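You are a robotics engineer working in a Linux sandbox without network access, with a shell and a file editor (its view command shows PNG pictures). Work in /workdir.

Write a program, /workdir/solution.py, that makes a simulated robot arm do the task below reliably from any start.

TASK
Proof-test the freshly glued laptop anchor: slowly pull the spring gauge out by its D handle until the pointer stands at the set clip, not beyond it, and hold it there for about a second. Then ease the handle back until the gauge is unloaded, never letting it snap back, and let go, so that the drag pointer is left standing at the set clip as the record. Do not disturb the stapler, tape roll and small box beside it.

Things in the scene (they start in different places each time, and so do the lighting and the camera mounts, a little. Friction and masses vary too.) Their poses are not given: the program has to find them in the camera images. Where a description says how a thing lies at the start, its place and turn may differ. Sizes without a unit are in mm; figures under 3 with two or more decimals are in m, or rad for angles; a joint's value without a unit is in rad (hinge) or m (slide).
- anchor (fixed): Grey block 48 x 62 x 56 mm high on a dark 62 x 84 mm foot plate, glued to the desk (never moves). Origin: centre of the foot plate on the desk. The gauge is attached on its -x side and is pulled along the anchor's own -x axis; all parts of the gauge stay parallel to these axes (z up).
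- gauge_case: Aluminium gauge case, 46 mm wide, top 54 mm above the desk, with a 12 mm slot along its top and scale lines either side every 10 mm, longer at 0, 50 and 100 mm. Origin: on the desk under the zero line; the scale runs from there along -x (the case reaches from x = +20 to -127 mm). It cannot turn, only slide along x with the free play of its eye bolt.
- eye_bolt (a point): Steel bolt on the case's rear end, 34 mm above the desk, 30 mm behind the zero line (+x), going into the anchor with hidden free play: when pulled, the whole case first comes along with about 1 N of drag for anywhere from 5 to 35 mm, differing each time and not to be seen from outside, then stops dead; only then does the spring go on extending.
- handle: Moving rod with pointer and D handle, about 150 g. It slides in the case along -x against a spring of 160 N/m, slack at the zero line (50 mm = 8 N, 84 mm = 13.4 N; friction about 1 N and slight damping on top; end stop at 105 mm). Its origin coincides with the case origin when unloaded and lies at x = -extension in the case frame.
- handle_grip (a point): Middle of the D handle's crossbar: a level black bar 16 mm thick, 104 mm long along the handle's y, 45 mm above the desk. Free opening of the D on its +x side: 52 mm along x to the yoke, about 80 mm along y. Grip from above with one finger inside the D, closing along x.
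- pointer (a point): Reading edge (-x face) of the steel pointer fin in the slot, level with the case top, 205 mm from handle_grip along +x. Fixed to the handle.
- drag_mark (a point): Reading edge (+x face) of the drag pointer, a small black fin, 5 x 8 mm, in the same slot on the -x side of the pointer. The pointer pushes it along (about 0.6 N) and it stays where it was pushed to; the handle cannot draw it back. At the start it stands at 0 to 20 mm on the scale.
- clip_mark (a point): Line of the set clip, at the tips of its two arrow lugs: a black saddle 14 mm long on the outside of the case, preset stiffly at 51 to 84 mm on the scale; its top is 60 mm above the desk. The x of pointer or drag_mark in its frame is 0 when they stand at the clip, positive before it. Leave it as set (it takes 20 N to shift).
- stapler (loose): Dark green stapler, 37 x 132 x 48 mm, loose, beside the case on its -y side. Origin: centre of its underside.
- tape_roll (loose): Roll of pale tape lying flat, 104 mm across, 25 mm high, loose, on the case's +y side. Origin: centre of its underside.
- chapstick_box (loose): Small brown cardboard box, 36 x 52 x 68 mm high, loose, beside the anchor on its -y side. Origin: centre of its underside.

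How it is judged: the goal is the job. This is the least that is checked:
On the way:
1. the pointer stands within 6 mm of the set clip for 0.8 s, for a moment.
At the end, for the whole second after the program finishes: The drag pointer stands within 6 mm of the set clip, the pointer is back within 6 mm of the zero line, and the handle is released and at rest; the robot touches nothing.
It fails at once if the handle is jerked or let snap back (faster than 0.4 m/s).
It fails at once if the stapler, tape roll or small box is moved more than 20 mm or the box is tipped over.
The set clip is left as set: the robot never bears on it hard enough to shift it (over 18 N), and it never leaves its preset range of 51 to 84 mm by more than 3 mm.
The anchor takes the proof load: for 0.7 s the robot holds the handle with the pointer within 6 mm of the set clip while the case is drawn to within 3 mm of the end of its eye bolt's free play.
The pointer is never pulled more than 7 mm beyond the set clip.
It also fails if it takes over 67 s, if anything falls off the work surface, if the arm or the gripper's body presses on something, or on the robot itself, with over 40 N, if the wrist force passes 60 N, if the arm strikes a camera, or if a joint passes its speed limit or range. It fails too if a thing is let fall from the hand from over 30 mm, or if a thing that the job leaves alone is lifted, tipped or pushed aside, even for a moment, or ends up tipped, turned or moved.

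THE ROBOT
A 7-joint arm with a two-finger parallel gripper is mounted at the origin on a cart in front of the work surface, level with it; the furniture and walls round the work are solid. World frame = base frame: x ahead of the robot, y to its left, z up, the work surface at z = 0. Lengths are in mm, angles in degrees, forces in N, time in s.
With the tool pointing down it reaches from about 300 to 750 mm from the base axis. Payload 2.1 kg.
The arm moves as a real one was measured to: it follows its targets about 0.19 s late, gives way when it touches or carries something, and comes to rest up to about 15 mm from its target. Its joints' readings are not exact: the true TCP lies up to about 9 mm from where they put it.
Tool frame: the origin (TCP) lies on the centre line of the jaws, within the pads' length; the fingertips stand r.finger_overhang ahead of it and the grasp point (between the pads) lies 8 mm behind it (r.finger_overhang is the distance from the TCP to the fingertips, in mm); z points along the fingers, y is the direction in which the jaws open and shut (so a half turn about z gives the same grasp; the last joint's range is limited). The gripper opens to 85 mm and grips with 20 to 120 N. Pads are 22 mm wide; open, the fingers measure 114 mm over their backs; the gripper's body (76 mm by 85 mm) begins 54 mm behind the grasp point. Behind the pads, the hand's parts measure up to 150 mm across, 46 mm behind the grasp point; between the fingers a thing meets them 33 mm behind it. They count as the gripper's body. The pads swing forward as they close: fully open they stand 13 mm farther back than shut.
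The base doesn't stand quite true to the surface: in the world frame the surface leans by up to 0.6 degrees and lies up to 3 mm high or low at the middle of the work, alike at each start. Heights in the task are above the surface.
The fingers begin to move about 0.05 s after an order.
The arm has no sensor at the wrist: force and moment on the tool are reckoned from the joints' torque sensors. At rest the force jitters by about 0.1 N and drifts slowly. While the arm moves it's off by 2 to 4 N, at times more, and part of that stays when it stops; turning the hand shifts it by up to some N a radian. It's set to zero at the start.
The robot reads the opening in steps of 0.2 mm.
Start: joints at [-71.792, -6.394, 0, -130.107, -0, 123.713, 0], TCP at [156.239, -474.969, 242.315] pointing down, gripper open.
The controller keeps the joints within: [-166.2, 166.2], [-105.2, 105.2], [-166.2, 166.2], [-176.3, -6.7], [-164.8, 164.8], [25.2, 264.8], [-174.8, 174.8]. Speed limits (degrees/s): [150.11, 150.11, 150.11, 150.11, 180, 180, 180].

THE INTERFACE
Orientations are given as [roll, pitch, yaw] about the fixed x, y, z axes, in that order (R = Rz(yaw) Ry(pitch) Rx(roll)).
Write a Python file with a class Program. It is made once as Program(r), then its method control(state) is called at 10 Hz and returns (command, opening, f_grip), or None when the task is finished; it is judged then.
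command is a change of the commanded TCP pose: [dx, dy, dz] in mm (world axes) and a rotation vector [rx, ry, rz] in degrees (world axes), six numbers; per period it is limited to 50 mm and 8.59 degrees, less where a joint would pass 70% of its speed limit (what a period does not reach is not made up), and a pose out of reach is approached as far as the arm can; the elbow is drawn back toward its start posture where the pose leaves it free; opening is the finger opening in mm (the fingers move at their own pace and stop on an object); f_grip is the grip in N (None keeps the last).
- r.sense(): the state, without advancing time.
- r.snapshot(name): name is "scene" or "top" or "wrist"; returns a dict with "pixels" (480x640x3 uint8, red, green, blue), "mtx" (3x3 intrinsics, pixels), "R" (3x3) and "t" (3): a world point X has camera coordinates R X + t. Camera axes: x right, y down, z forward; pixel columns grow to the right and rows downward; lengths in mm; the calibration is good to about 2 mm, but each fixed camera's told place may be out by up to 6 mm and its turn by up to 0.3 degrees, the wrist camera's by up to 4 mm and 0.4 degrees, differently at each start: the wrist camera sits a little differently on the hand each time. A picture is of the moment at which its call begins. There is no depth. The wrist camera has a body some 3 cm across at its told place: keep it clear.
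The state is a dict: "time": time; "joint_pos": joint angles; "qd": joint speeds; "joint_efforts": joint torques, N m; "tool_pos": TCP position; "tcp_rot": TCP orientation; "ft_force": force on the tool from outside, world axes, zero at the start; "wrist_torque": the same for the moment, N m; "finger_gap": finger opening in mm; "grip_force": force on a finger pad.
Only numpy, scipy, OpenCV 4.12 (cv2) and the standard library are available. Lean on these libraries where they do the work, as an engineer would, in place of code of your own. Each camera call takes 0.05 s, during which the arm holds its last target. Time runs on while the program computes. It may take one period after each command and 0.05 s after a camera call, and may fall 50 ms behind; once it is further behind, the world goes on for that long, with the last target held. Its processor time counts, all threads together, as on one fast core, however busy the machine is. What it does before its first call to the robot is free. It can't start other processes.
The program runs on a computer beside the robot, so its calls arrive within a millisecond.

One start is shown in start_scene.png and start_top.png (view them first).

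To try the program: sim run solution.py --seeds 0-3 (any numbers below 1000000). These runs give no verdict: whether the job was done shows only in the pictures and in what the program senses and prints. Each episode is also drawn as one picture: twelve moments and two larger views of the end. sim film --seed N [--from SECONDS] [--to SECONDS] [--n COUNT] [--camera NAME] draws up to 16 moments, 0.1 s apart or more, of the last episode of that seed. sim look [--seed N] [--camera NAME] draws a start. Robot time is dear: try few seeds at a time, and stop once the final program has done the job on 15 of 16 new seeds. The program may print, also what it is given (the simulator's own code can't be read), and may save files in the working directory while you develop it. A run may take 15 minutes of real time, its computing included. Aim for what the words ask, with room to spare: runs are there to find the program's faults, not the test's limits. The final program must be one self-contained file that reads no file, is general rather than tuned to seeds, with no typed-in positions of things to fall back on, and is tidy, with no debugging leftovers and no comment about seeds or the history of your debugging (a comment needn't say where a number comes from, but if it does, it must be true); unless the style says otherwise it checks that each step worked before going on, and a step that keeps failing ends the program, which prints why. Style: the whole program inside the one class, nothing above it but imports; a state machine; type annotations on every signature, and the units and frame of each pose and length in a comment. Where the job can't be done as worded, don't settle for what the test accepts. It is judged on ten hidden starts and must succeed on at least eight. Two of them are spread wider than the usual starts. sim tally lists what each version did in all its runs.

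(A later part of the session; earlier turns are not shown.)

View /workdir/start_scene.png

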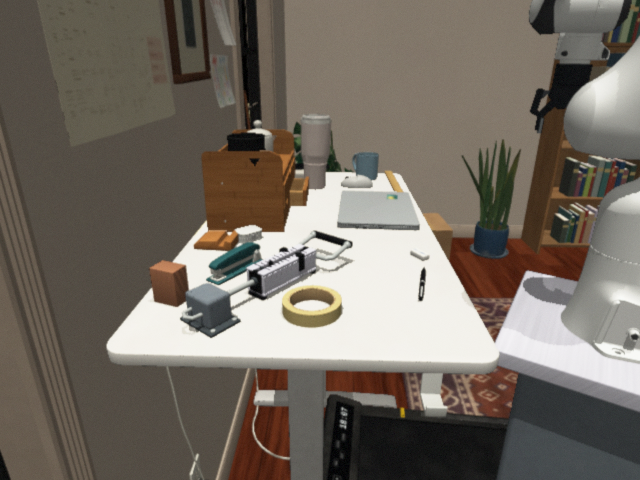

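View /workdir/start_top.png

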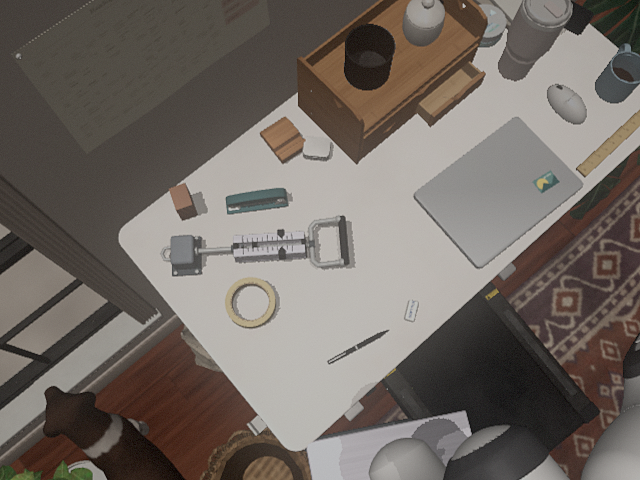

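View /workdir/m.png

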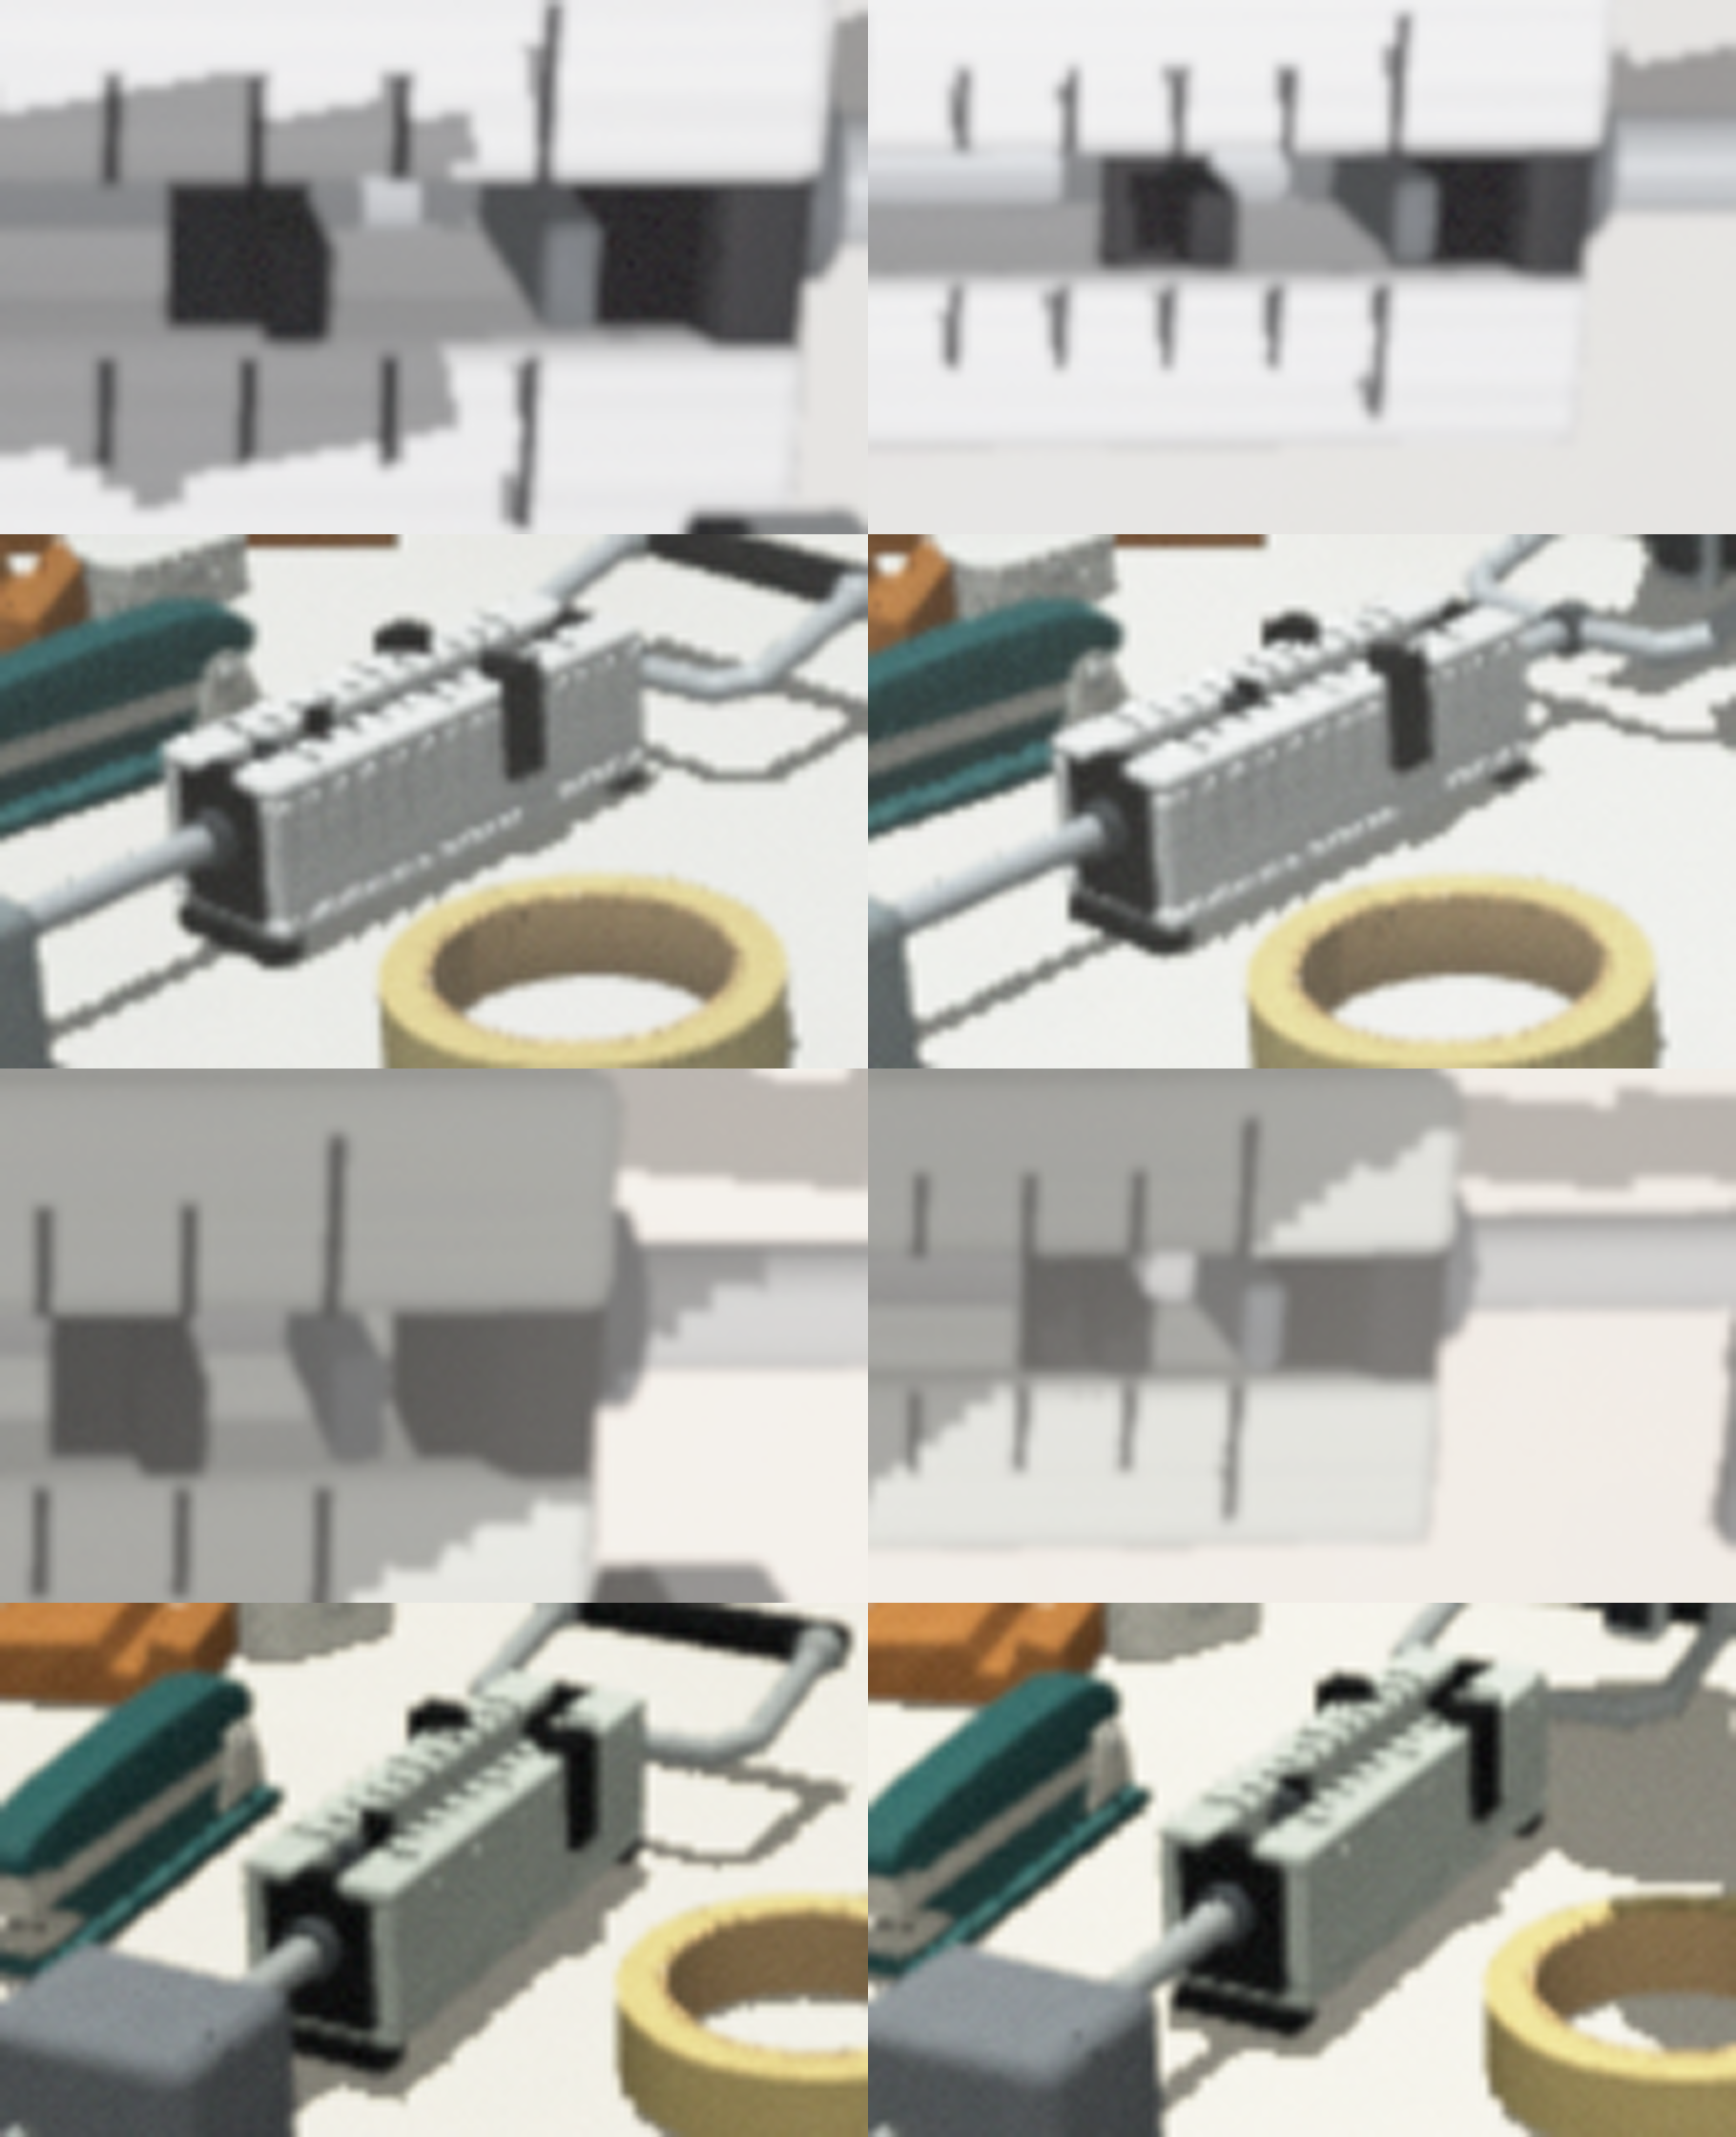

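```bash
cd /workdir; cat > solution.py <<'E'
from collections import deque
from typing import Any, Callable, Optional

import cv2
import numpy as np
from scipy.ndimage import uniform_filter1d


class Program:
    """Proof-tests the anchor by pulling the spring gauge to its set clip and easing it back.

    The top camera finds the gauge and reads it during the pull; the wrist camera centres the grip.

    Lengths are in mm, angles in degrees, forces in N and times in s. Frames:
      world  the robot's base frame, z = 0 on the desk.
      gauge  origin on the desk under the zero line as first seen, x toward the anchor, z up.
      scale  distance from the case's present zero line in the direction of the pull.
    """

    # Black parts of the unloaded gauge: places in the gauge frame and sizes, mm.
    BAR_X, BAR_Z, BAR_THICKNESS, BAR_LENGTH = -205.0, 45.0, 16.0, 104.0
    REAR_PLUG_X, REAR_PLUG_LENGTH = 14.5, 11.0      # closes the slot at the anchor's end
    FRONT_PLUG_X = -123.0                           # closes the slot at the handle's end
    SLOT_Z, SLOT_WIDTH = 54.0, 12.0
    DRAG_LENGTH = 10.0                              # fin and slider; the +x end is the reading edge
    CLIP_Z, CLIP_LENGTH = 60.0, 14.0
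    SLOT_ROWS = np.linspace(-3.0, 3.0, 5)           # gauge y of the lines sampled in the slot
    CLIP_ROWS = np.array([-24.0, -21.0, -18.0, 18.0, 21.0, 24.0])   # the same across the clip

    # TCP heights (world z, mm), finger openings (mm) and forces (N).
    SIGHT_Z, HOVER_Z, GRIP_Z = 140.0, 90.0, BAR_Z - 8.0
    OPEN_WIDE, OPEN_IN_D = 85.0, 50.0
    GRIP_FORCE, TOUCH_FORCE, MAX_PULL_FORCE = 40.0, 12.0, 26.0

    # Speeds (mm/s), distances along the scale (mm) and times (s).
    PULL_SPEED, CREEP_SPEED, EASE_SPEED = 16.0, 2.5, 20.0
    STOP_SHORT = 1.2            # the pull stops this far before the clip, as the arm runs on a little
    AT_CLIP = 2.0               # the pointer counts as standing at the clip within this
    PAST_ZERO = 3.0             # the handle goes this far past zero, which takes up its friction
    AT_ZERO = 3.0               # the gauge counts as unloaded within this
    HOLD_TIME, BLIND_TIME, PULL_DEADLINE, EASE_TIME = 1.2, 2.0, 46.0, 11.0
    MAX_TRIES = 3

    def __init__(self, r: Any) -> None:
        self.r = r
        self.state: Callable[[], None] = self.locate
        self.entered = 0.0                  # time at which the present state began
        self.tries: dict[str, int] = {}
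        self.failure: Optional[str] = None
        self.finished = False

        # What the robot senses: TCP position (world, mm), force on the tool (world, N), gap (mm).
        self.now, self.dt = 0.0, 0.1
        self.tcp, self.force, self.gap = np.zeros(3), np.zeros(3), self.OPEN_WIDE
        self.still = True
        self.force_before = np.zeros(3)     # force at the start of a guarded move (world, N)

        # Poses are TCP [x, y, z, yaw] (world, mm and degrees) with the tool pointing down.
        self.home: Optional[np.ndarray] = None
        self.target = np.zeros(4)           # the commanded pose
        self.move_from, self.move_to, self.move_time = np.zeros(4), np.zeros(4), 1.0
        self.trim = np.zeros(4)             # added to poses to make up for the arm resting short
        self.opening = self.OPEN_WIDE

        # The gauge frame in world xy: origin (mm) and unit x axis; the bar's middle (world xy, mm).
        self.origin, self.axis, self.bar = np.zeros(2), np.array([1.0, 0.0]), np.zeros(2)
        self.grip_tcp = np.zeros(3)         # TCP position when the bar was gripped (world, mm)
        self.case_x = 0.0                   # present place of the zero line (gauge x, mm)
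        self.grip_case_x = 0.0              # the same when the bar was gripped
        self.drag_start = 0.0               # drag pointer before the pull (scale, mm)
        self.clip_readings: deque = deque(maxlen=9)     # set clip (scale, mm)
        self.pointer_errors: deque = deque(maxlen=9)    # seen minus reckoned pointer (mm)
        self.last_seen = 0.0                # time of the last good reading of the gauge
        self.ease_goal = 0.0                # handle travel at which the gauge is slack (mm)

    def control(self, state: dict) -> Optional[tuple[list[float], float, float]]:
        """Runs one step of the present state and sends the change of the commanded pose."""
        self.dt = float(np.clip(state["time"] - self.now, 0.1, 0.2))
        self.now = state["time"]
        self.tcp = np.array(state["tool_pos"], float)
        self.force = np.array(state["ft_force"], float)
        self.gap = state["finger_gap"]
        self.still = bool(np.abs(state["qd"]).max() < 1.0)
        if self.home is None:
            self.home = np.append(self.tcp, state["tcp_rot"][2])
            self.target = self.home.copy()

        before = self.target.copy()
        self.state()
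        if self.finished:
            return None
        dx, dy, dz, dyaw = self.target - before
        return [dx, dy, dz, 0.0, 0.0, dyaw], self.opening, self.GRIP_FORCE

    # ------------------------------------------------------------------ states

    def locate(self) -> None:
        """Finds the gauge in the top picture and reads its clip and drag pointer."""
        gauge = self.find_gauge(self.r.snapshot("top"))
        if gauge is None:
            if not self.may_retry("the gauge was not found in the top picture"):
                self.finish()
            return
        self.origin, self.axis, self.bar = gauge["origin"], gauge["axis"], gauge["bar"]
        self.clip_readings.append(gauge["clip"])
        self.drag_start = gauge["drag"]
        print(f"clip set at {gauge['clip']:.1f} mm, drag pointer at {gauge['drag']:.1f} mm")
        self.start_move(self.sight, self.over_bar(self.SIGHT_Z), 250.0)

    def sight(self) -> None:
        """Goes above the bar and places it with the wrist camera."""
        if not self.follow_move() or not (self.still or self.elapsed() > self.move_time + 2.0):
            return
        bar = self.find_bar(self.r.snapshot("wrist"))
        if bar is None:
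            if not self.may_retry("the wrist camera did not see the handle's bar"):
                self.finish()
            return
        self.bar = bar
        self.opening = self.OPEN_IN_D
        self.start_move(self.align, self.over_bar(self.HOVER_Z), 100.0)

    def align(self) -> None:
        """Brings the fingers to either side of the bar, still clear above it."""
        if self.follow_move() and self.settle(2.0):
            self.force_before = self.force
            self.start_move(self.descend, self.over_bar(self.GRIP_Z), 50.0)
        elif self.elapsed() > self.move_time + 4.0:
            self.regrip("the arm did not settle above the bar")

    def descend(self) -> None:
        """Lowers one finger into the D, backing off if the hand meets anything."""
        if self.force[2] - self.force_before[2] > self.TOUCH_FORCE:
            self.regrip("the hand touched something on the way down")
        elif self.follow_move() and self.settle(2.5):
            self.enter(self.grip)
        elif self.elapsed() > self.move_time + 4.0:
            self.regrip("the arm did not settle at the bar")

    def grip(self) -> None:
        """Closes gently on the bar and notes where hand and case stand."""
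        self.opening = max(0.0, self.opening - 50.0 * self.dt)
        if self.elapsed() < 1.4:
            return
        if not self.holding():
            self.regrip("the fingers did not close on the bar")
            return
        case_x = self.find_case(self.r.snapshot("top"), 16.0)
        if case_x is None:
            if not self.may_retry("the top camera did not see the case"):
                self.enter(self.release)
            return
        self.case_x = self.grip_case_x = case_x
        self.grip_tcp = self.tcp
        self.force_before = self.force
        self.last_seen = self.now
        self.enter(self.pull)

    def pull(self) -> None:
        """Draws the handle out, ever more slowly, until the pointer reaches the clip."""
        seen = self.watch_gauge()
        if self.pull_went_wrong():
            return
        to_go = self.clip() - self.pointer() - self.STOP_SHORT
        if to_go <= 0.0:
            self.enter(self.hold)
        elif seen:
            self.slide(-min(self.PULL_SPEED, self.CREEP_SPEED + 0.8 * to_go, 4.0 + 20.0 * self.elapsed()))

    def hold(self) -> None:
        """Keeps the proof load on, checking that the pointer stays at the clip."""
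        self.watch_gauge()
        if self.pull_went_wrong():
            return
        if self.clip() - self.pointer() > self.AT_CLIP:
            self.enter(self.pull)
        elif self.elapsed() >= self.HOLD_TIME:
            print(f"held with the pointer at {self.pointer():.1f} mm, clip at {self.clip():.1f} mm")
            self.start_ease()

    def ease(self) -> None:
        """Takes the handle back until the pointer is at zero."""
        self.watch_case(self.r.snapshot("top"))
        to_go = self.travel() - self.ease_goal
        bottomed = (self.force - self.force_before)[:2] @ self.axis < -self.TOUCH_FORCE
        if bottomed or (to_go <= 0.0 and (self.pointer() < self.AT_ZERO or self.travel() <= 0.0)):
            self.enter(self.release)
        elif self.elapsed() > self.EASE_TIME:
            self.failure = self.failure or "the handle would not go back to zero"
            if self.pointer() < 3.0 * self.AT_ZERO:
                self.enter(self.release)
            else:
                self.finish()       # still gripping, since a loaded handle would snap back
        else:
            self.slide(min(self.EASE_SPEED, 6.0 + max(to_go, 0.0), 6.0 + 30.0 * self.elapsed()))

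    def release(self) -> None:
        """Lets the arm come to rest, then opens the fingers."""
        if self.elapsed() > 0.4:
            self.opening = min(self.OPEN_IN_D, max(self.opening, self.gap) + 60.0 * self.dt)
        if self.gap > self.OPEN_IN_D - 3.0:
            self.trim[:] = 0.0
            self.start_move(self.lift, np.array([*self.tcp[:2], self.SIGHT_Z, self.target[3]]), 100.0)
        elif self.elapsed() > 3.0:
            self.failure = self.failure or "the fingers did not open"
            self.finish()

    def lift(self) -> None:
        """Raises the fingers straight out of the D."""
        if not self.follow_move():
            return
        if self.tcp[2] > self.HOVER_Z:
            self.start_move(self.verify, (self.target + self.home) / 2.0, 250.0)
        elif self.elapsed() > self.move_time + 2.0:
            self.failure = self.failure or "the hand did not come clear of the handle"
            self.finish()

    def verify(self) -> None:
        """Moves out of the top camera's way and checks the record that was left."""
        if not self.follow_move() or self.elapsed() < self.move_time + 0.5:
            return
        gauge = None if self.failure else self.find_gauge(self.r.snapshot("top"))
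        if gauge is not None:
            print(f"left with the drag pointer at {gauge['drag']:.1f} mm, clip at {gauge['clip']:.1f} mm, "
                  f"pointer at {gauge['pointer']:.1f} mm")
            if abs(gauge["drag"] - gauge["clip"]) > 2.0 * self.AT_CLIP:
                self.failure = "the drag pointer does not stand at the clip"
            elif gauge["pointer"] > 2.0 * self.AT_ZERO:
                self.failure = "the pointer is not back at zero"
        elif not self.failure and self.may_retry("the record could not be read"):
            return
        self.finish()

    # ------------------------------------------------------------------ transitions

    def enter(self, state: Callable[[], None]) -> None:
        self.state, self.entered = state, self.now

    def elapsed(self) -> float:
        return self.now - self.entered

    def finish(self) -> None:
        print(f"stopped: {self.failure}" if self.failure else "proof test done")
        self.finished = True

    def may_retry(self, why: str) -> bool:
        """Counts a failed try; after too many, records it as the reason for stopping."""
        self.tries[why] = self.tries.get(why, 0) + 1
        if self.tries[why] < self.MAX_TRIES:
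            print(f"trying again: {why}")
            return True
        self.failure = why
        return False

    def regrip(self, why: str) -> None:
        """Backs up for a fresh look at the bar, or withdraws if that keeps failing."""
        self.opening = self.OPEN_IN_D
        state = self.sight if self.may_retry(why) else self.lift
        self.start_move(state, self.over_bar(self.SIGHT_Z), 80.0)

    def pull_went_wrong(self) -> bool:
        """Gives up the pull and eases back if it cannot safely go on."""
        if not self.holding():
            self.failure = "the grip on the bar was lost"
        elif np.linalg.norm(self.force - self.force_before) > self.MAX_PULL_FORCE:
            self.failure = "the handle took more force than the spring explains"
        elif self.now - self.last_seen > self.BLIND_TIME:
            self.failure = "the top camera could not read the gauge during the pull"
        elif self.now > self.PULL_DEADLINE:
            self.failure = "the pointer did not reach the clip in time"
        if self.failure:
            self.start_ease()
        return self.failure is not None

    def start_ease(self) -> None:
        self.ease_goal = self.travel() - self.pointer() - self.PAST_ZERO
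        self.enter(self.ease)

    # ------------------------------------------------------------------ motion

    def over_bar(self, z: float) -> np.ndarray:
        """Pose (world) at height z over the bar, the jaws closing along the gauge's x."""
        yaw = np.degrees(np.arctan2(self.axis[1], self.axis[0])) % 180.0 - 90.0
        return np.array([*self.bar, z, yaw])

    def start_move(self, state: Callable[[], None], pose: np.ndarray, speed: float) -> None:
        """Enters a state that begins with a straight move to pose (world) at a mean speed in mm/s."""
        self.move_from, self.move_to = self.target - self.trim, pose
        span = pose - self.move_from
        self.move_time = max(np.linalg.norm(span[:3]) / speed, abs(span[3]) / 35.0, 0.5)
        self.enter(state)

    def follow_move(self) -> bool:
        """Advances the move smoothly; true once the arm has had time to arrive."""
        u = min(self.elapsed() / self.move_time, 1.0)
        self.target = self.move_from + (self.move_to - self.move_from) * u * u * (3.0 - 2.0 * u) + self.trim
        return self.elapsed() > self.move_time + 0.3

    def settle(self, tolerance: float) -> bool:
        """Trims out the arm's resting error; true when it is within tolerance (mm) on each axis."""
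        error = self.move_to[:3] - self.tcp
        if np.abs(error).max() < tolerance:
            return True
        self.trim[:3] = np.clip(self.trim[:3] + 0.25 * error, -20.0, 20.0)
        return False

    def slide(self, speed: float) -> None:
        """Moves the commanded pose along the gauge's x at speed (mm/s) for one step."""
        self.target[:2] += self.axis * speed * self.dt

    def holding(self) -> bool:
        return abs(self.gap - self.BAR_THICKNESS) < 5.0

    # ------------------------------------------------------------------ following the gauge

    def travel(self) -> float:
        """How far the hand has drawn the handle since gripping it, mm."""
        return float((self.grip_tcp - self.tcp)[:2] @ self.axis)

    def reckoned_pointer(self) -> float:
        """The hand's travel less the free play that the case has come along by (scale, mm)."""
        return self.travel() - (self.grip_case_x - self.case_x)

    def pointer(self) -> float:
        """The reckoned pointer, corrected by sightings of the drag pointer it pushes (scale, mm)."""
        return self.reckoned_pointer() + (float(np.median(self.pointer_errors)) if self.pointer_errors else 0.0)

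    def clip(self) -> float:
        """The set clip (scale, mm)."""
        return float(np.median(self.clip_readings))

    def watch_case(self, shot: dict) -> bool:
        """Follows the case as it slides; false if it is not seen."""
        case_x = self.find_case(shot, 6.0)
        if case_x is not None:
            self.case_x = case_x
        return case_x is not None

    def watch_gauge(self) -> bool:
        """Updates case, clip and pointer from a top picture; false if the gauge cannot be read."""
        shot = self.r.snapshot("top")
        if not self.watch_case(shot):
            return False
        zero = self.origin + self.axis * self.case_x
        clip = self.read_clip(shot, zero, self.axis, self.clip(), 3.0)
        if clip is not None:        # the arm may hide the clip early in the pull
            self.clip_readings.append(clip)
        drag = self.read_drag(shot, zero, self.axis, max(self.drag_start, self.pointer()), 12.0)
        if drag is None:
            return False
        if drag > self.drag_start + 3.0:
            self.pointer_errors.append(drag - self.reckoned_pointer())
        self.last_seen = self.now
        return True

    # ------------------------------------------------------------------ vision

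    def find_gauge(self, shot: dict) -> Optional[dict]:
        """Looks over the arm's reach for a black bar that has the rest of the gauge beside it."""
        xs, ys = np.arange(200.0, 850.0), np.arange(-500.0, 600.0)      # world, mm
        plan = self.rectify(shot, np.zeros(2), np.array([1.0, 0.0]), xs, ys, self.BAR_Z)
        for level in np.percentile(plan, 90) * np.array([0.35, 0.27, 0.45, 0.2]):
            outlines, _ = cv2.findContours((plan < level).astype(np.uint8), cv2.RETR_LIST, cv2.CHAIN_APPROX_SIMPLE)
            for outline in outlines:
                centre, (width, length), angle = cv2.minAreaRect(outline)
                if width > length:
                    width, length, angle = length, width, angle + 90.0
                if abs(width - self.BAR_THICKNESS) > 7.0 or abs(length - self.BAR_LENGTH) > 12.0:
                    continue
                across = np.array([np.cos(np.radians(angle)), np.sin(np.radians(angle))])
                for axis in (across, -across):
                    gauge = self.fit_gauge(shot, np.array([xs[0], ys[0]]) + centre, axis)
                    if gauge is not None:
                        return gauge
        return None

    def fit_gauge(self, shot: dict, bar: np.ndarray, axis: np.ndarray) -> Optional[dict]:
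        """Fits and reads the gauge from its bar (world xy, mm) and rough x axis; None if it is not there.

        Gives origin and bar (world xy, mm), axis (world xy), and clip, drag and pointer (scale, mm).
        """
        front = self.find_plug(shot, bar + axis * (self.FRONT_PLUG_X - self.BAR_X), axis)
        rear = self.find_plug(shot, bar + axis * (self.REAR_PLUG_X - self.BAR_X), axis)
        if front is None or rear is None:
            return None
        axis = (rear - front) / np.linalg.norm(rear - front)
        rear_x = self.dark_band(shot, rear, axis, self.SLOT_ROWS, self.SLOT_Z, 6.0, self.REAR_PLUG_LENGTH)
        if rear_x is None:
            return None
        origin = rear + axis * (rear_x - self.REAR_PLUG_X)
        clip = self.read_clip(shot, origin, axis, 67.5, 22.0)
        drag = self.read_drag(shot, origin, axis, 45.0, 49.0)
        if clip is None or drag is None:
            return None
        pointer = float((origin - bar) @ axis) + self.BAR_X
        return {"origin": origin, "axis": axis, "bar": bar, "clip": clip, "drag": drag, "pointer": pointer}

    def find_plug(self, shot: dict, near: np.ndarray, axis: np.ndarray) -> Optional[np.ndarray]:
        """Middle of the black plug at one end of the slot (world xy, mm), sought around near."""
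        xs, ys = np.arange(-8.0, 12.0, 0.5), np.arange(-15.0, 15.0, 0.5)
        patch = cv2.blur(self.rectify(shot, near, axis, xs, ys, self.SLOT_Z), (14, 18))
        column, row = cv2.minMaxLoc(patch)[2]
        side = self.left_of(axis)
        plug = near + axis * xs[column] + side * ys[row]
        y = self.dark_band(shot, plug, side, np.linspace(-1.5, 1.5, 3), self.SLOT_Z, 4.0, self.SLOT_WIDTH)
        return None if y is None else plug + side * y

    def find_bar(self, shot: dict) -> Optional[np.ndarray]:
        """Middle of the bar (world xy, mm) in a wrist picture taken from above it."""
        x = self.dark_band(shot, self.bar, self.axis, np.linspace(-20.0, 20.0, 21), self.BAR_Z,
                           30.0, self.BAR_THICKNESS)
        if x is None:
            return None
        bar, side = self.bar + self.axis * x, self.left_of(self.axis)
        y = self.dark_band(shot, bar, side, np.linspace(0.0, 4.0, 5), self.BAR_Z, 30.0, self.BAR_LENGTH)
        return None if y is None else bar + side * y

    def find_case(self, shot: dict, reach: float) -> Optional[float]:
        """Place of the zero line (gauge x, mm), from the rear plug, within reach (mm) of the last one."""
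        plug = self.origin + self.axis * (self.case_x + self.REAR_PLUG_X)
        x = self.dark_band(shot, plug, self.axis, self.SLOT_ROWS, self.SLOT_Z, reach, self.REAR_PLUG_LENGTH)
        return None if x is None else self.case_x + x

    def read_clip(self, shot: dict, zero: np.ndarray, axis: np.ndarray, near: float, reach: float) -> Optional[float]:
        """The clip's line (scale, mm) within reach of near; zero is the zero line (world xy, mm)."""
        x = self.dark_band(shot, zero - axis * near, axis, self.CLIP_ROWS, self.CLIP_Z, reach, self.CLIP_LENGTH)
        return None if x is None else near - x

    def read_drag(self, shot: dict, zero: np.ndarray, axis: np.ndarray, near: float, reach: float) -> Optional[float]:
        """The drag pointer's edge (scale, mm) within reach of near; zero is the zero line (world xy, mm)."""
        middle = zero - axis * (near + self.DRAG_LENGTH / 2.0)
        x = self.dark_band(shot, middle, axis, self.SLOT_ROWS, self.SLOT_Z, reach, self.DRAG_LENGTH)
        return None if x is None else near - x

    def dark_band(self, shot: dict, point: np.ndarray, direction: np.ndarray, rows: np.ndarray,
                  z: float, reach: float, length: float) -> Optional[float]:
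        """Finds a black part of a known length (mm) on a line at world height z (mm).

        The line runs through point (world xy, mm) along direction; brightness is averaged over
        rows (mm to its left). Returns the part's middle in mm from point, at most about reach.
        """
        step, flank = 0.25, 3.0
        half = reach + length / 2.0 + 3.0 * flank
        xs = np.arange(-half, half, step)
        profile = self.rectify(shot, point, direction, xs, rows, z).mean(axis=0) + 5.0
        inside = uniform_filter1d(profile, int((length - flank) / step))
        outside = uniform_filter1d(profile, int(flank / step))
        offset = int((length / 2.0 + flank) / step)
        places = np.flatnonzero(np.abs(xs) <= reach)
        contrast = np.minimum(outside[places - offset], outside[places + offset]) / inside[places]
        if contrast.max() < 1.5:
            return None
        middle = places[contrast.argmax()]

        # Each edge lies halfway between black and its own surroundings, lit or shadowed.
        edges = []
        for way in (-1, 1):
            level = (inside[middle] + outside[middle + way * offset]) / 2.0
            run = middle + way * np.arange(offset + int(flank / step))
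            edges.append(xs[run[np.argmax(profile[run] > level)]] - way * step / 2.0)
        if abs(edges[1] - edges[0] - length) > 3.5 + 0.06 * length:
            return None
        return float(np.mean(edges))

    def rectify(self, shot: dict, origin: np.ndarray, axis: np.ndarray, xs: np.ndarray, ys: np.ndarray,
                z: float) -> np.ndarray:
        """Brightness on a level grid at world height z: xs along axis from origin (world xy), ys to its left; mm."""
        plane = np.column_stack([[*axis, 0.0], [*self.left_of(axis), 0.0], [*origin, z]])
        in_camera = np.asarray(shot["R"]) @ plane
        in_camera[:, 2] += shot["t"]
        grid = np.dstack(np.meshgrid(xs, ys))
        pixels = cv2.perspectiveTransform(grid, np.asarray(shot["mtx"]) @ in_camera).astype(np.float32)
        grey = cv2.cvtColor(shot["pixels"], cv2.COLOR_RGB2GRAY).astype(np.float32)
        return cv2.remap(grey, pixels, None, cv2.INTER_LINEAR, borderMode=cv2.BORDER_REPLICATE)

    @staticmethod
    def left_of(direction: np.ndarray) -> np.ndarray:
        """The world xy direction a quarter turn to the left."""
        return np.array([-direction[1], direction[0]])
E
mkdir -p looks; for s in $(seq 100 139); do f=$(sim look --seed $s --camera top | awk '{print $2}'); cp $f looks/$s.png; done
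cat > t1.py <<'E'
import pickle,glob,cv2,numpy as np,time
from solution import Program
np.set_printoptions(precision=1,suppress=True,linewidth=200)
for f in sorted(glob.glob('data/p1_*')):
    log,pics=pickle.load(open(f,'rb'));p=Program(None)
    t0=time.process_time();g=p.find_gauge(pics[0][2]['top']);print(g,time.process_time()-t0)
    p.origin,p.axis,p.bar=g['origin'],g['axis'],g['bar']
    for t,s,d in pics:
        if t=='hover':print('bar',p.find_bar(d['wrist']))
        if t in('grip','pull','held'):
            p.case_x=p.find_case(d['top'],16);z=p.origin+p.axis*p.case_x
            dr=p.read_drag(d['top'],z,p.axis,25,25)
            if t=='grip':t0=s['tool_pos'];c0=p.case_x
            print(t,np.array([p.case_x,p.read_clip(d['top'],z,p.axis,g['clip'],3),dr,(t0-s['tool_pos'])[:2]@p.axis-(c0-p.case_x)],float))
ref=pics[0][2]['top'];orb=cv2.SIFT_create();k0,d0=orb.detectAndCompute(ref['pixels'],None)
tiles=[]
for f in sorted(glob.glob('looks/*.png')):
    im=cv2.imread(f)[:,:,::-1].copy()
    k,d=orb.detectAndCompute(im,None);m=[a for a,b in cv2.BFMatcher().knnMatch(d0,d,k=2) if a.distance<.75*b.distance]
    H,_=cv2.findHomography(np.float32([k0[a.queryIdx].pt for a in m]),np.float32([k[a.trainIdx].pt for a in m]),cv2.RANSAC,3)
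    sh=dict(ref,pixels=im,mtx=H@ref['mtx'])
    g=p.find_gauge(sh)
    if g is None:print(f,'NONE');continue
    print(f,g['bar'],np.array([np.degrees(np.arctan2(*g['axis'][::-1]))-90,g['clip'],g['drag'],g['pointer']]))
    t=p.rectify(sh,g['origin'],g['axis'],np.arange(-135,30,1/3),np.arange(-30,30,1/3),54).astype('u1');t=cv2.cvtColor(t,cv2.COLOR_GRAY2BGR)
    for v in(0,g['clip'],g['drag']):cv2.line(t,(int((135-v)*3),0),(int((135-v)*3),180),(0,0,255))
    tiles.append(t)
while len(tiles)%4:tiles.append(tiles[0]*0)
cv2.imwrite('m.png',np.vstack([np.hstack(tiles[i:i+4]) for i in range(0,len(tiles),4)]))
E
python3 t1.py
```

View /workdir/m.png

```text
{'origin': array([560.9, 197.8]), 'axis': array([0.2, 1. ]), 'bar': array([522.5,  -3.4]), 'clip': 70.5, 'drag': 14.375, 'pointer': -0.11075489594210808} 0.03561476599999991
bar [523.6  -9.2]
grip [ 4.9 70.4 14.5  0. ]
pull [ 4.8 70.4 14.2 -0.1]
pull [ 4.8 70.4 14.2  1.2]
pull [ 4.8 70.4 14.4  4.8]
pull [ 1.5 70.9 14.4  5.8]
pull [-3.8 70.5 14.6  5.9]
pull [-7.5 70.4 14.5  7.9]
pull [-7.5 70.4 14.6 12.1]
pull [-7.5 70.4 14.6 16.2]
pull [-7.5 70.4 18.5 20.1]
pull [-7.5 70.4 22.8 24.5]
held [-7.5 70.4 29.4 31.5]
{'origin': array([544.7, 249.1]), 'axis': array([-0.1,  1. ]), 'bar': array([567.8,  46. ]), 'clip': 78.375, 'drag': 9.125, 'pointer': -0.50055682155201} 0.03994506100000006
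bar [577.5  27.9]
grip [-15.8   nan   nan   0. ]
pull [-15.9   nan   nan  -0.1]
pull [-15.9   nan   nan   0. ]
pull [-16.  nan  nan   3.]
pull [-17.5   nan   nan   5.2]
pull [-23.    nan   nan   5.5]
pull [-29.    nan   nan   5.4]
pull [-34.9   nan   nan   5.5]
pull [-40.8   nan   nan   5.5]
pull [-46.5   nan   nan   5.6]
pull [-50.9   nan   nan   6.9]
held [-54.1   nan   nan   9.3]
looks/100.png NONE
looks/101.png [524.  -25.5] [-0.2 80.1  9.  -0.6]
looks/102.png [500.2 -93.3] [-5.7 81.6 13.   0.3]
looks/103.png [520.8 -91.4] [ 4.8 63.1 16.1  0.8]
looks/104.png [506.6 -47.6] [-8.5 74.8  8.5 -1.8]
looks/105.png [565.   -5.5] [-1.6 80.  11.4 -1. ]
looks/106.png [ 536.1 -126.8] [-2.4 64.2  6.8  2.4]
looks/107.png [558.  -42.2] [ 2.3 64.9 20.2 -1.4]
looks/108.png [538.1 -11.3] [-4.3 66.1 17.6 -1. ]
looks/109.png [532.    9.7] [-4.6 56.  10.6 -1.1]
looks/110.png [506.  -17.3] [-1.7 53.2 14.6 -1.4]
looks/111.png [481.5 -22.8] [ 1.  78.  20.5  0.6]
looks/112.png [466.8  25.5] [-10.6  77.4   5.2  -2.1]
looks/113.png [ 518.5 -114.5] [ 0.1 69.5  6.8  1.3]
looks/114.png [ 535.5 -120.8] [ 1.9 67.5 12.9  1.3]
looks/115.png [565.9 -42.9] [ 3.8 72.8 10.1  0.1]
looks/116.png [535.4  -1.4] [ 6.3 62.9 13.4  1.4]
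looks/117.png [ 503.  -119.4] [-4.5 75.6 11.4  0.5]
looks/118.png [526.7 -25.9] [-7.2 72.6 18.6 -1.6]
looks/119.png [550.9 -71.3] [-8.2 69.2  1.  -1.9]
looks/120.png [ 531.5 -107.2] [ 1.1 71.8 10.8  2. ]
looks/121.png [497.5 -25.5] [-0.3 65.8  8.8 -1.6]
looks/122.png NONE
looks/123.png [500.2 -18.5] [-7.5 80.5  5.8 -2. ]
looks/124.png [538.5 -33.7] [ 2.6 57.2 12.8 -1.2]
looks/125.png [486.8 -33.7] [-7.9 76.  17.4 -2.6]
looks/126.png [528.5  53.9] [ 7.  78.1 19.1 -0.2]
looks/127.png [581.4  55.9] [ 5.6 82.6 16.5 -0.9]
looks/128.png [490.6 -18.5] [-3.5 81.5 17.5 -1. ]
looks/129.png [ 545.3 -113.6] [ 5.3 84.4 10.2  4.4]
looks/130.png [532.6  40.2] [-3.2 50.5 10.1 -1.9]
looks/131.png [521.9  47.7] [-7.9 78.9 10.9 -2.9]
looks/132.png [527.4 -72.9] [ 5.1 71.2 21.4  1.9]
looks/133.png [499.  -25.5] [-0.5 79.8 19.8  0.1]
looks/134.png [565.4 -70.2] [ 3.2 78.5 16.4  2.5]
looks/135.png [504.4  27.5] [ 7.1 81.1 11.1 -1.1]
looks/136.png [482.7  21.2] [-4.  81.   5.1 -3.1]
looks/137.png [544.5   6.6] [ 0.6 69.6  7.6 -1. ]
looks/138.png [507.5 -57.2] [ 6.2 75.5  7.5  2. ]
looks/139.png [478.9  30.9] [-9.8 75.1  4.9 -1.9]
```

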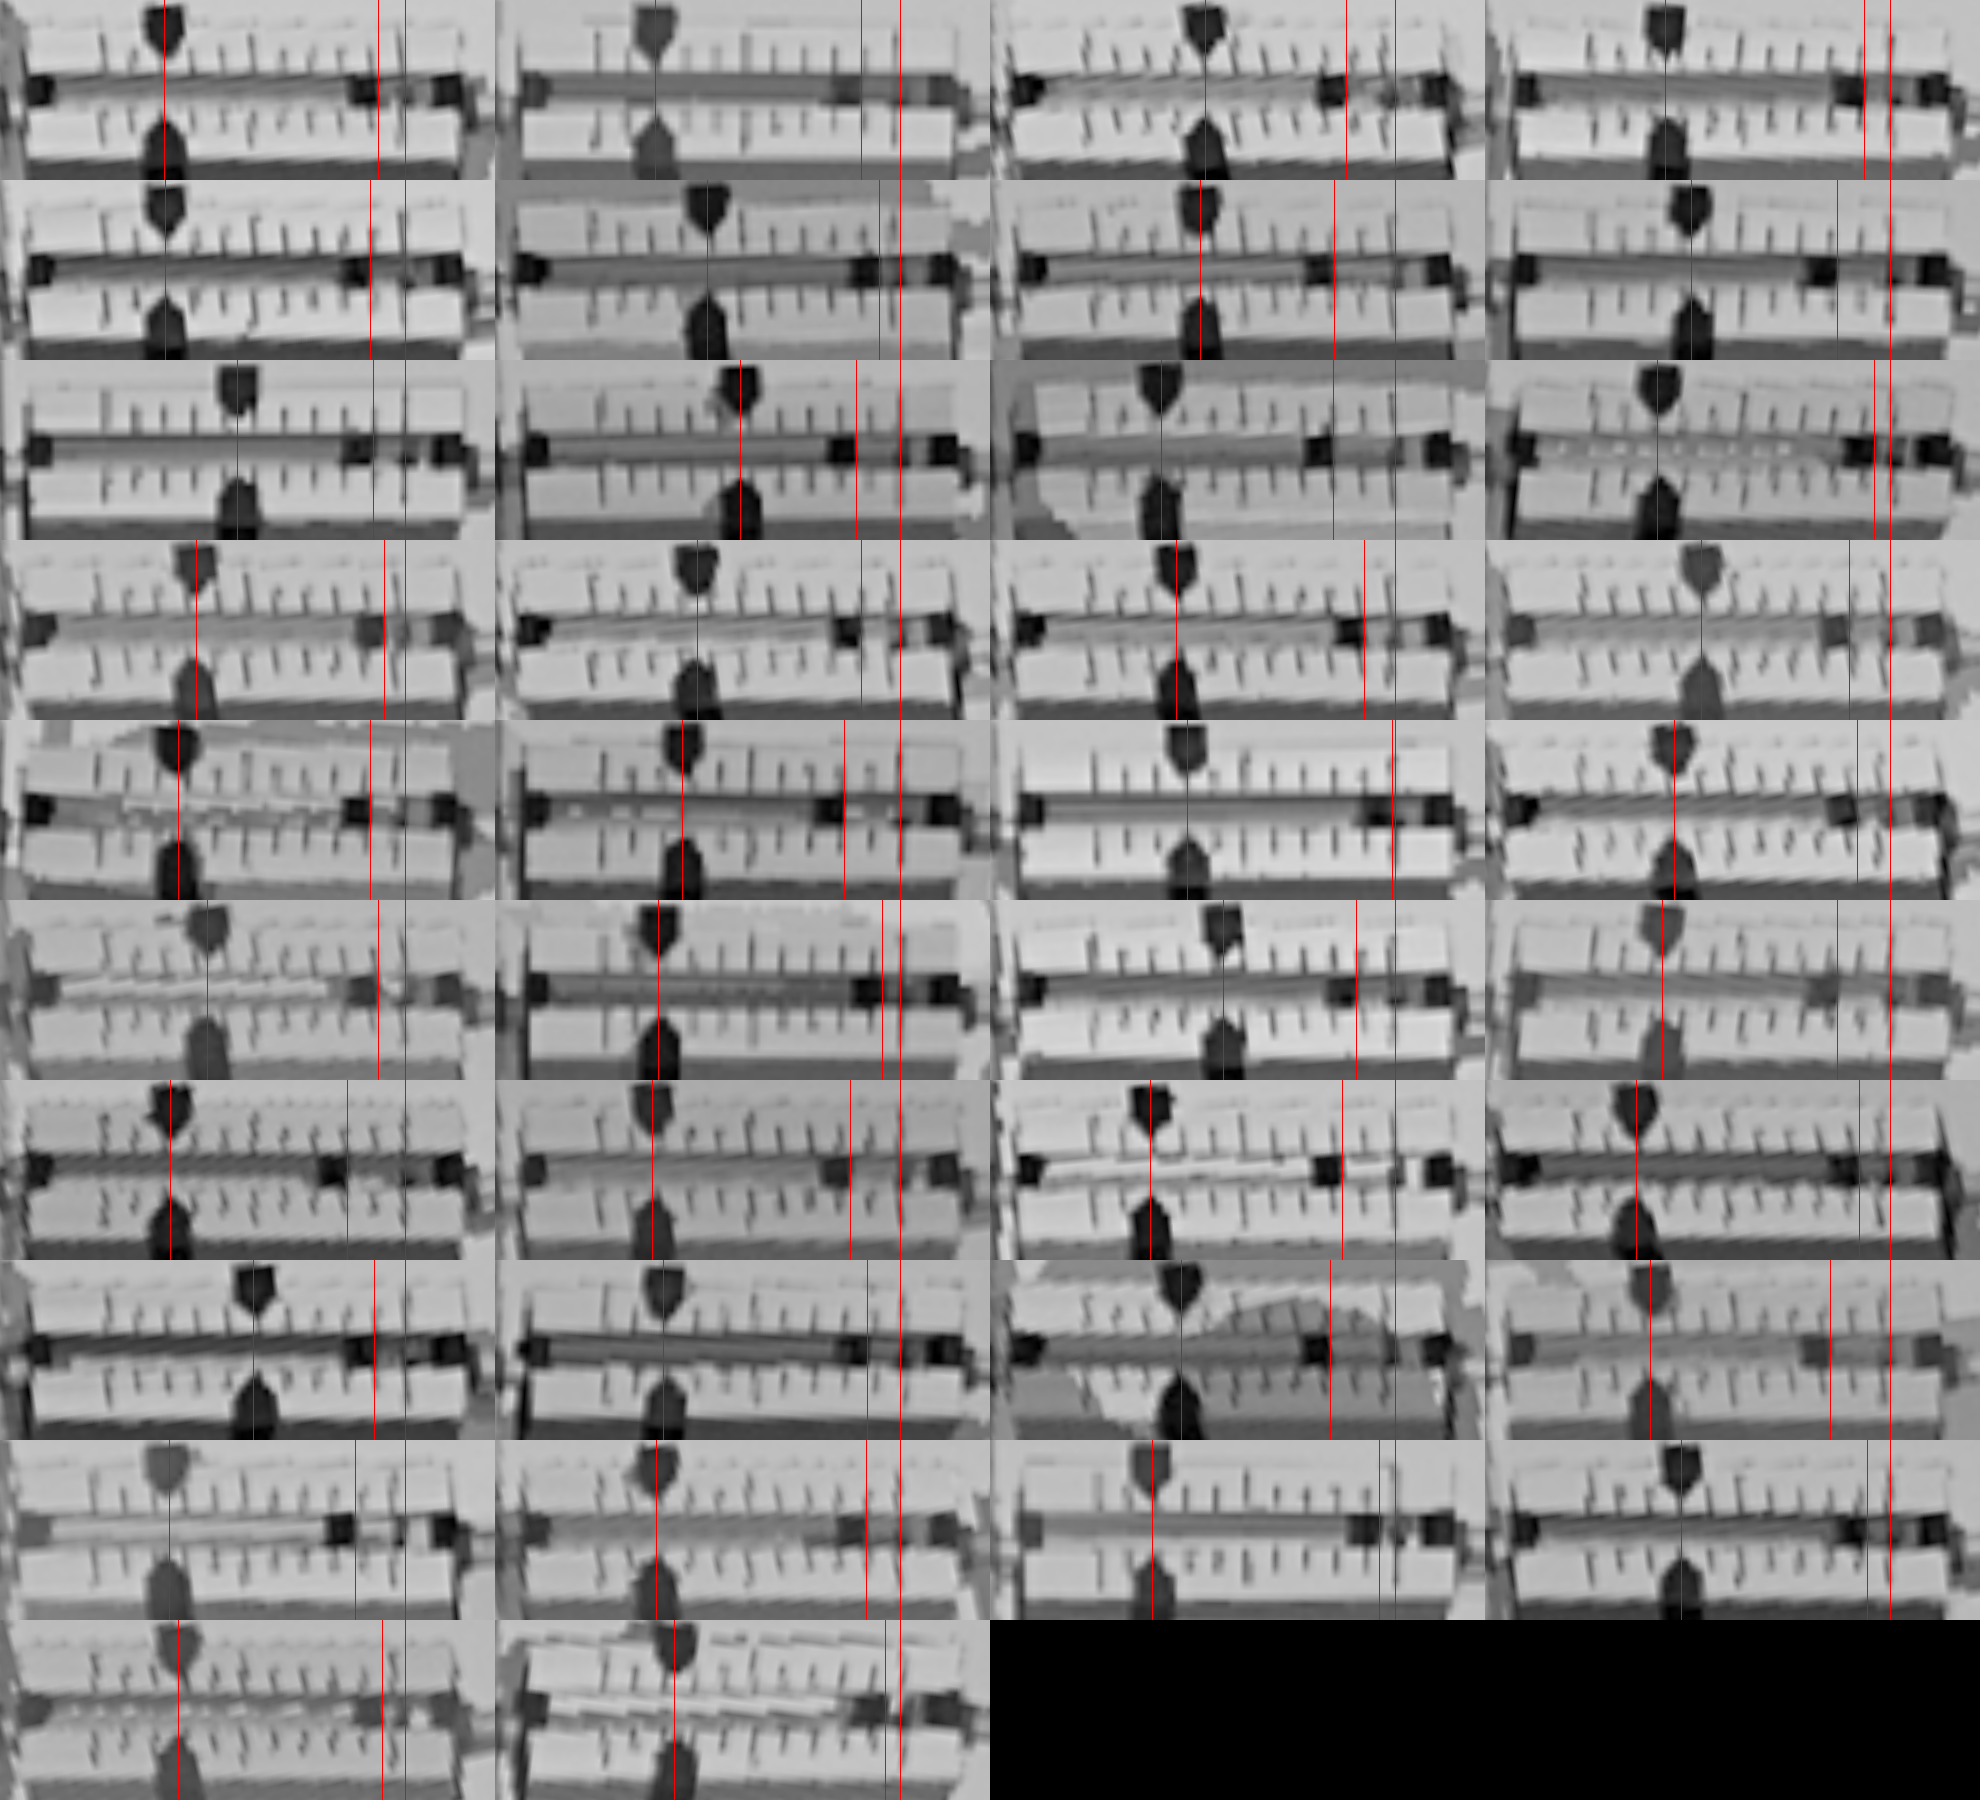

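```bash
cd /workdir; python3 -c "
import cv2,numpy as np
cv2.imwrite('m.png',np.vstack([cv2.resize(cv2.imread(f'looks/{s}.png')[170:320,140:440],None,fx=5,fy=5,interpolation=cv2.INTER_CUBIC) for s in (100,122)]))"
```

View /workdir/m.png

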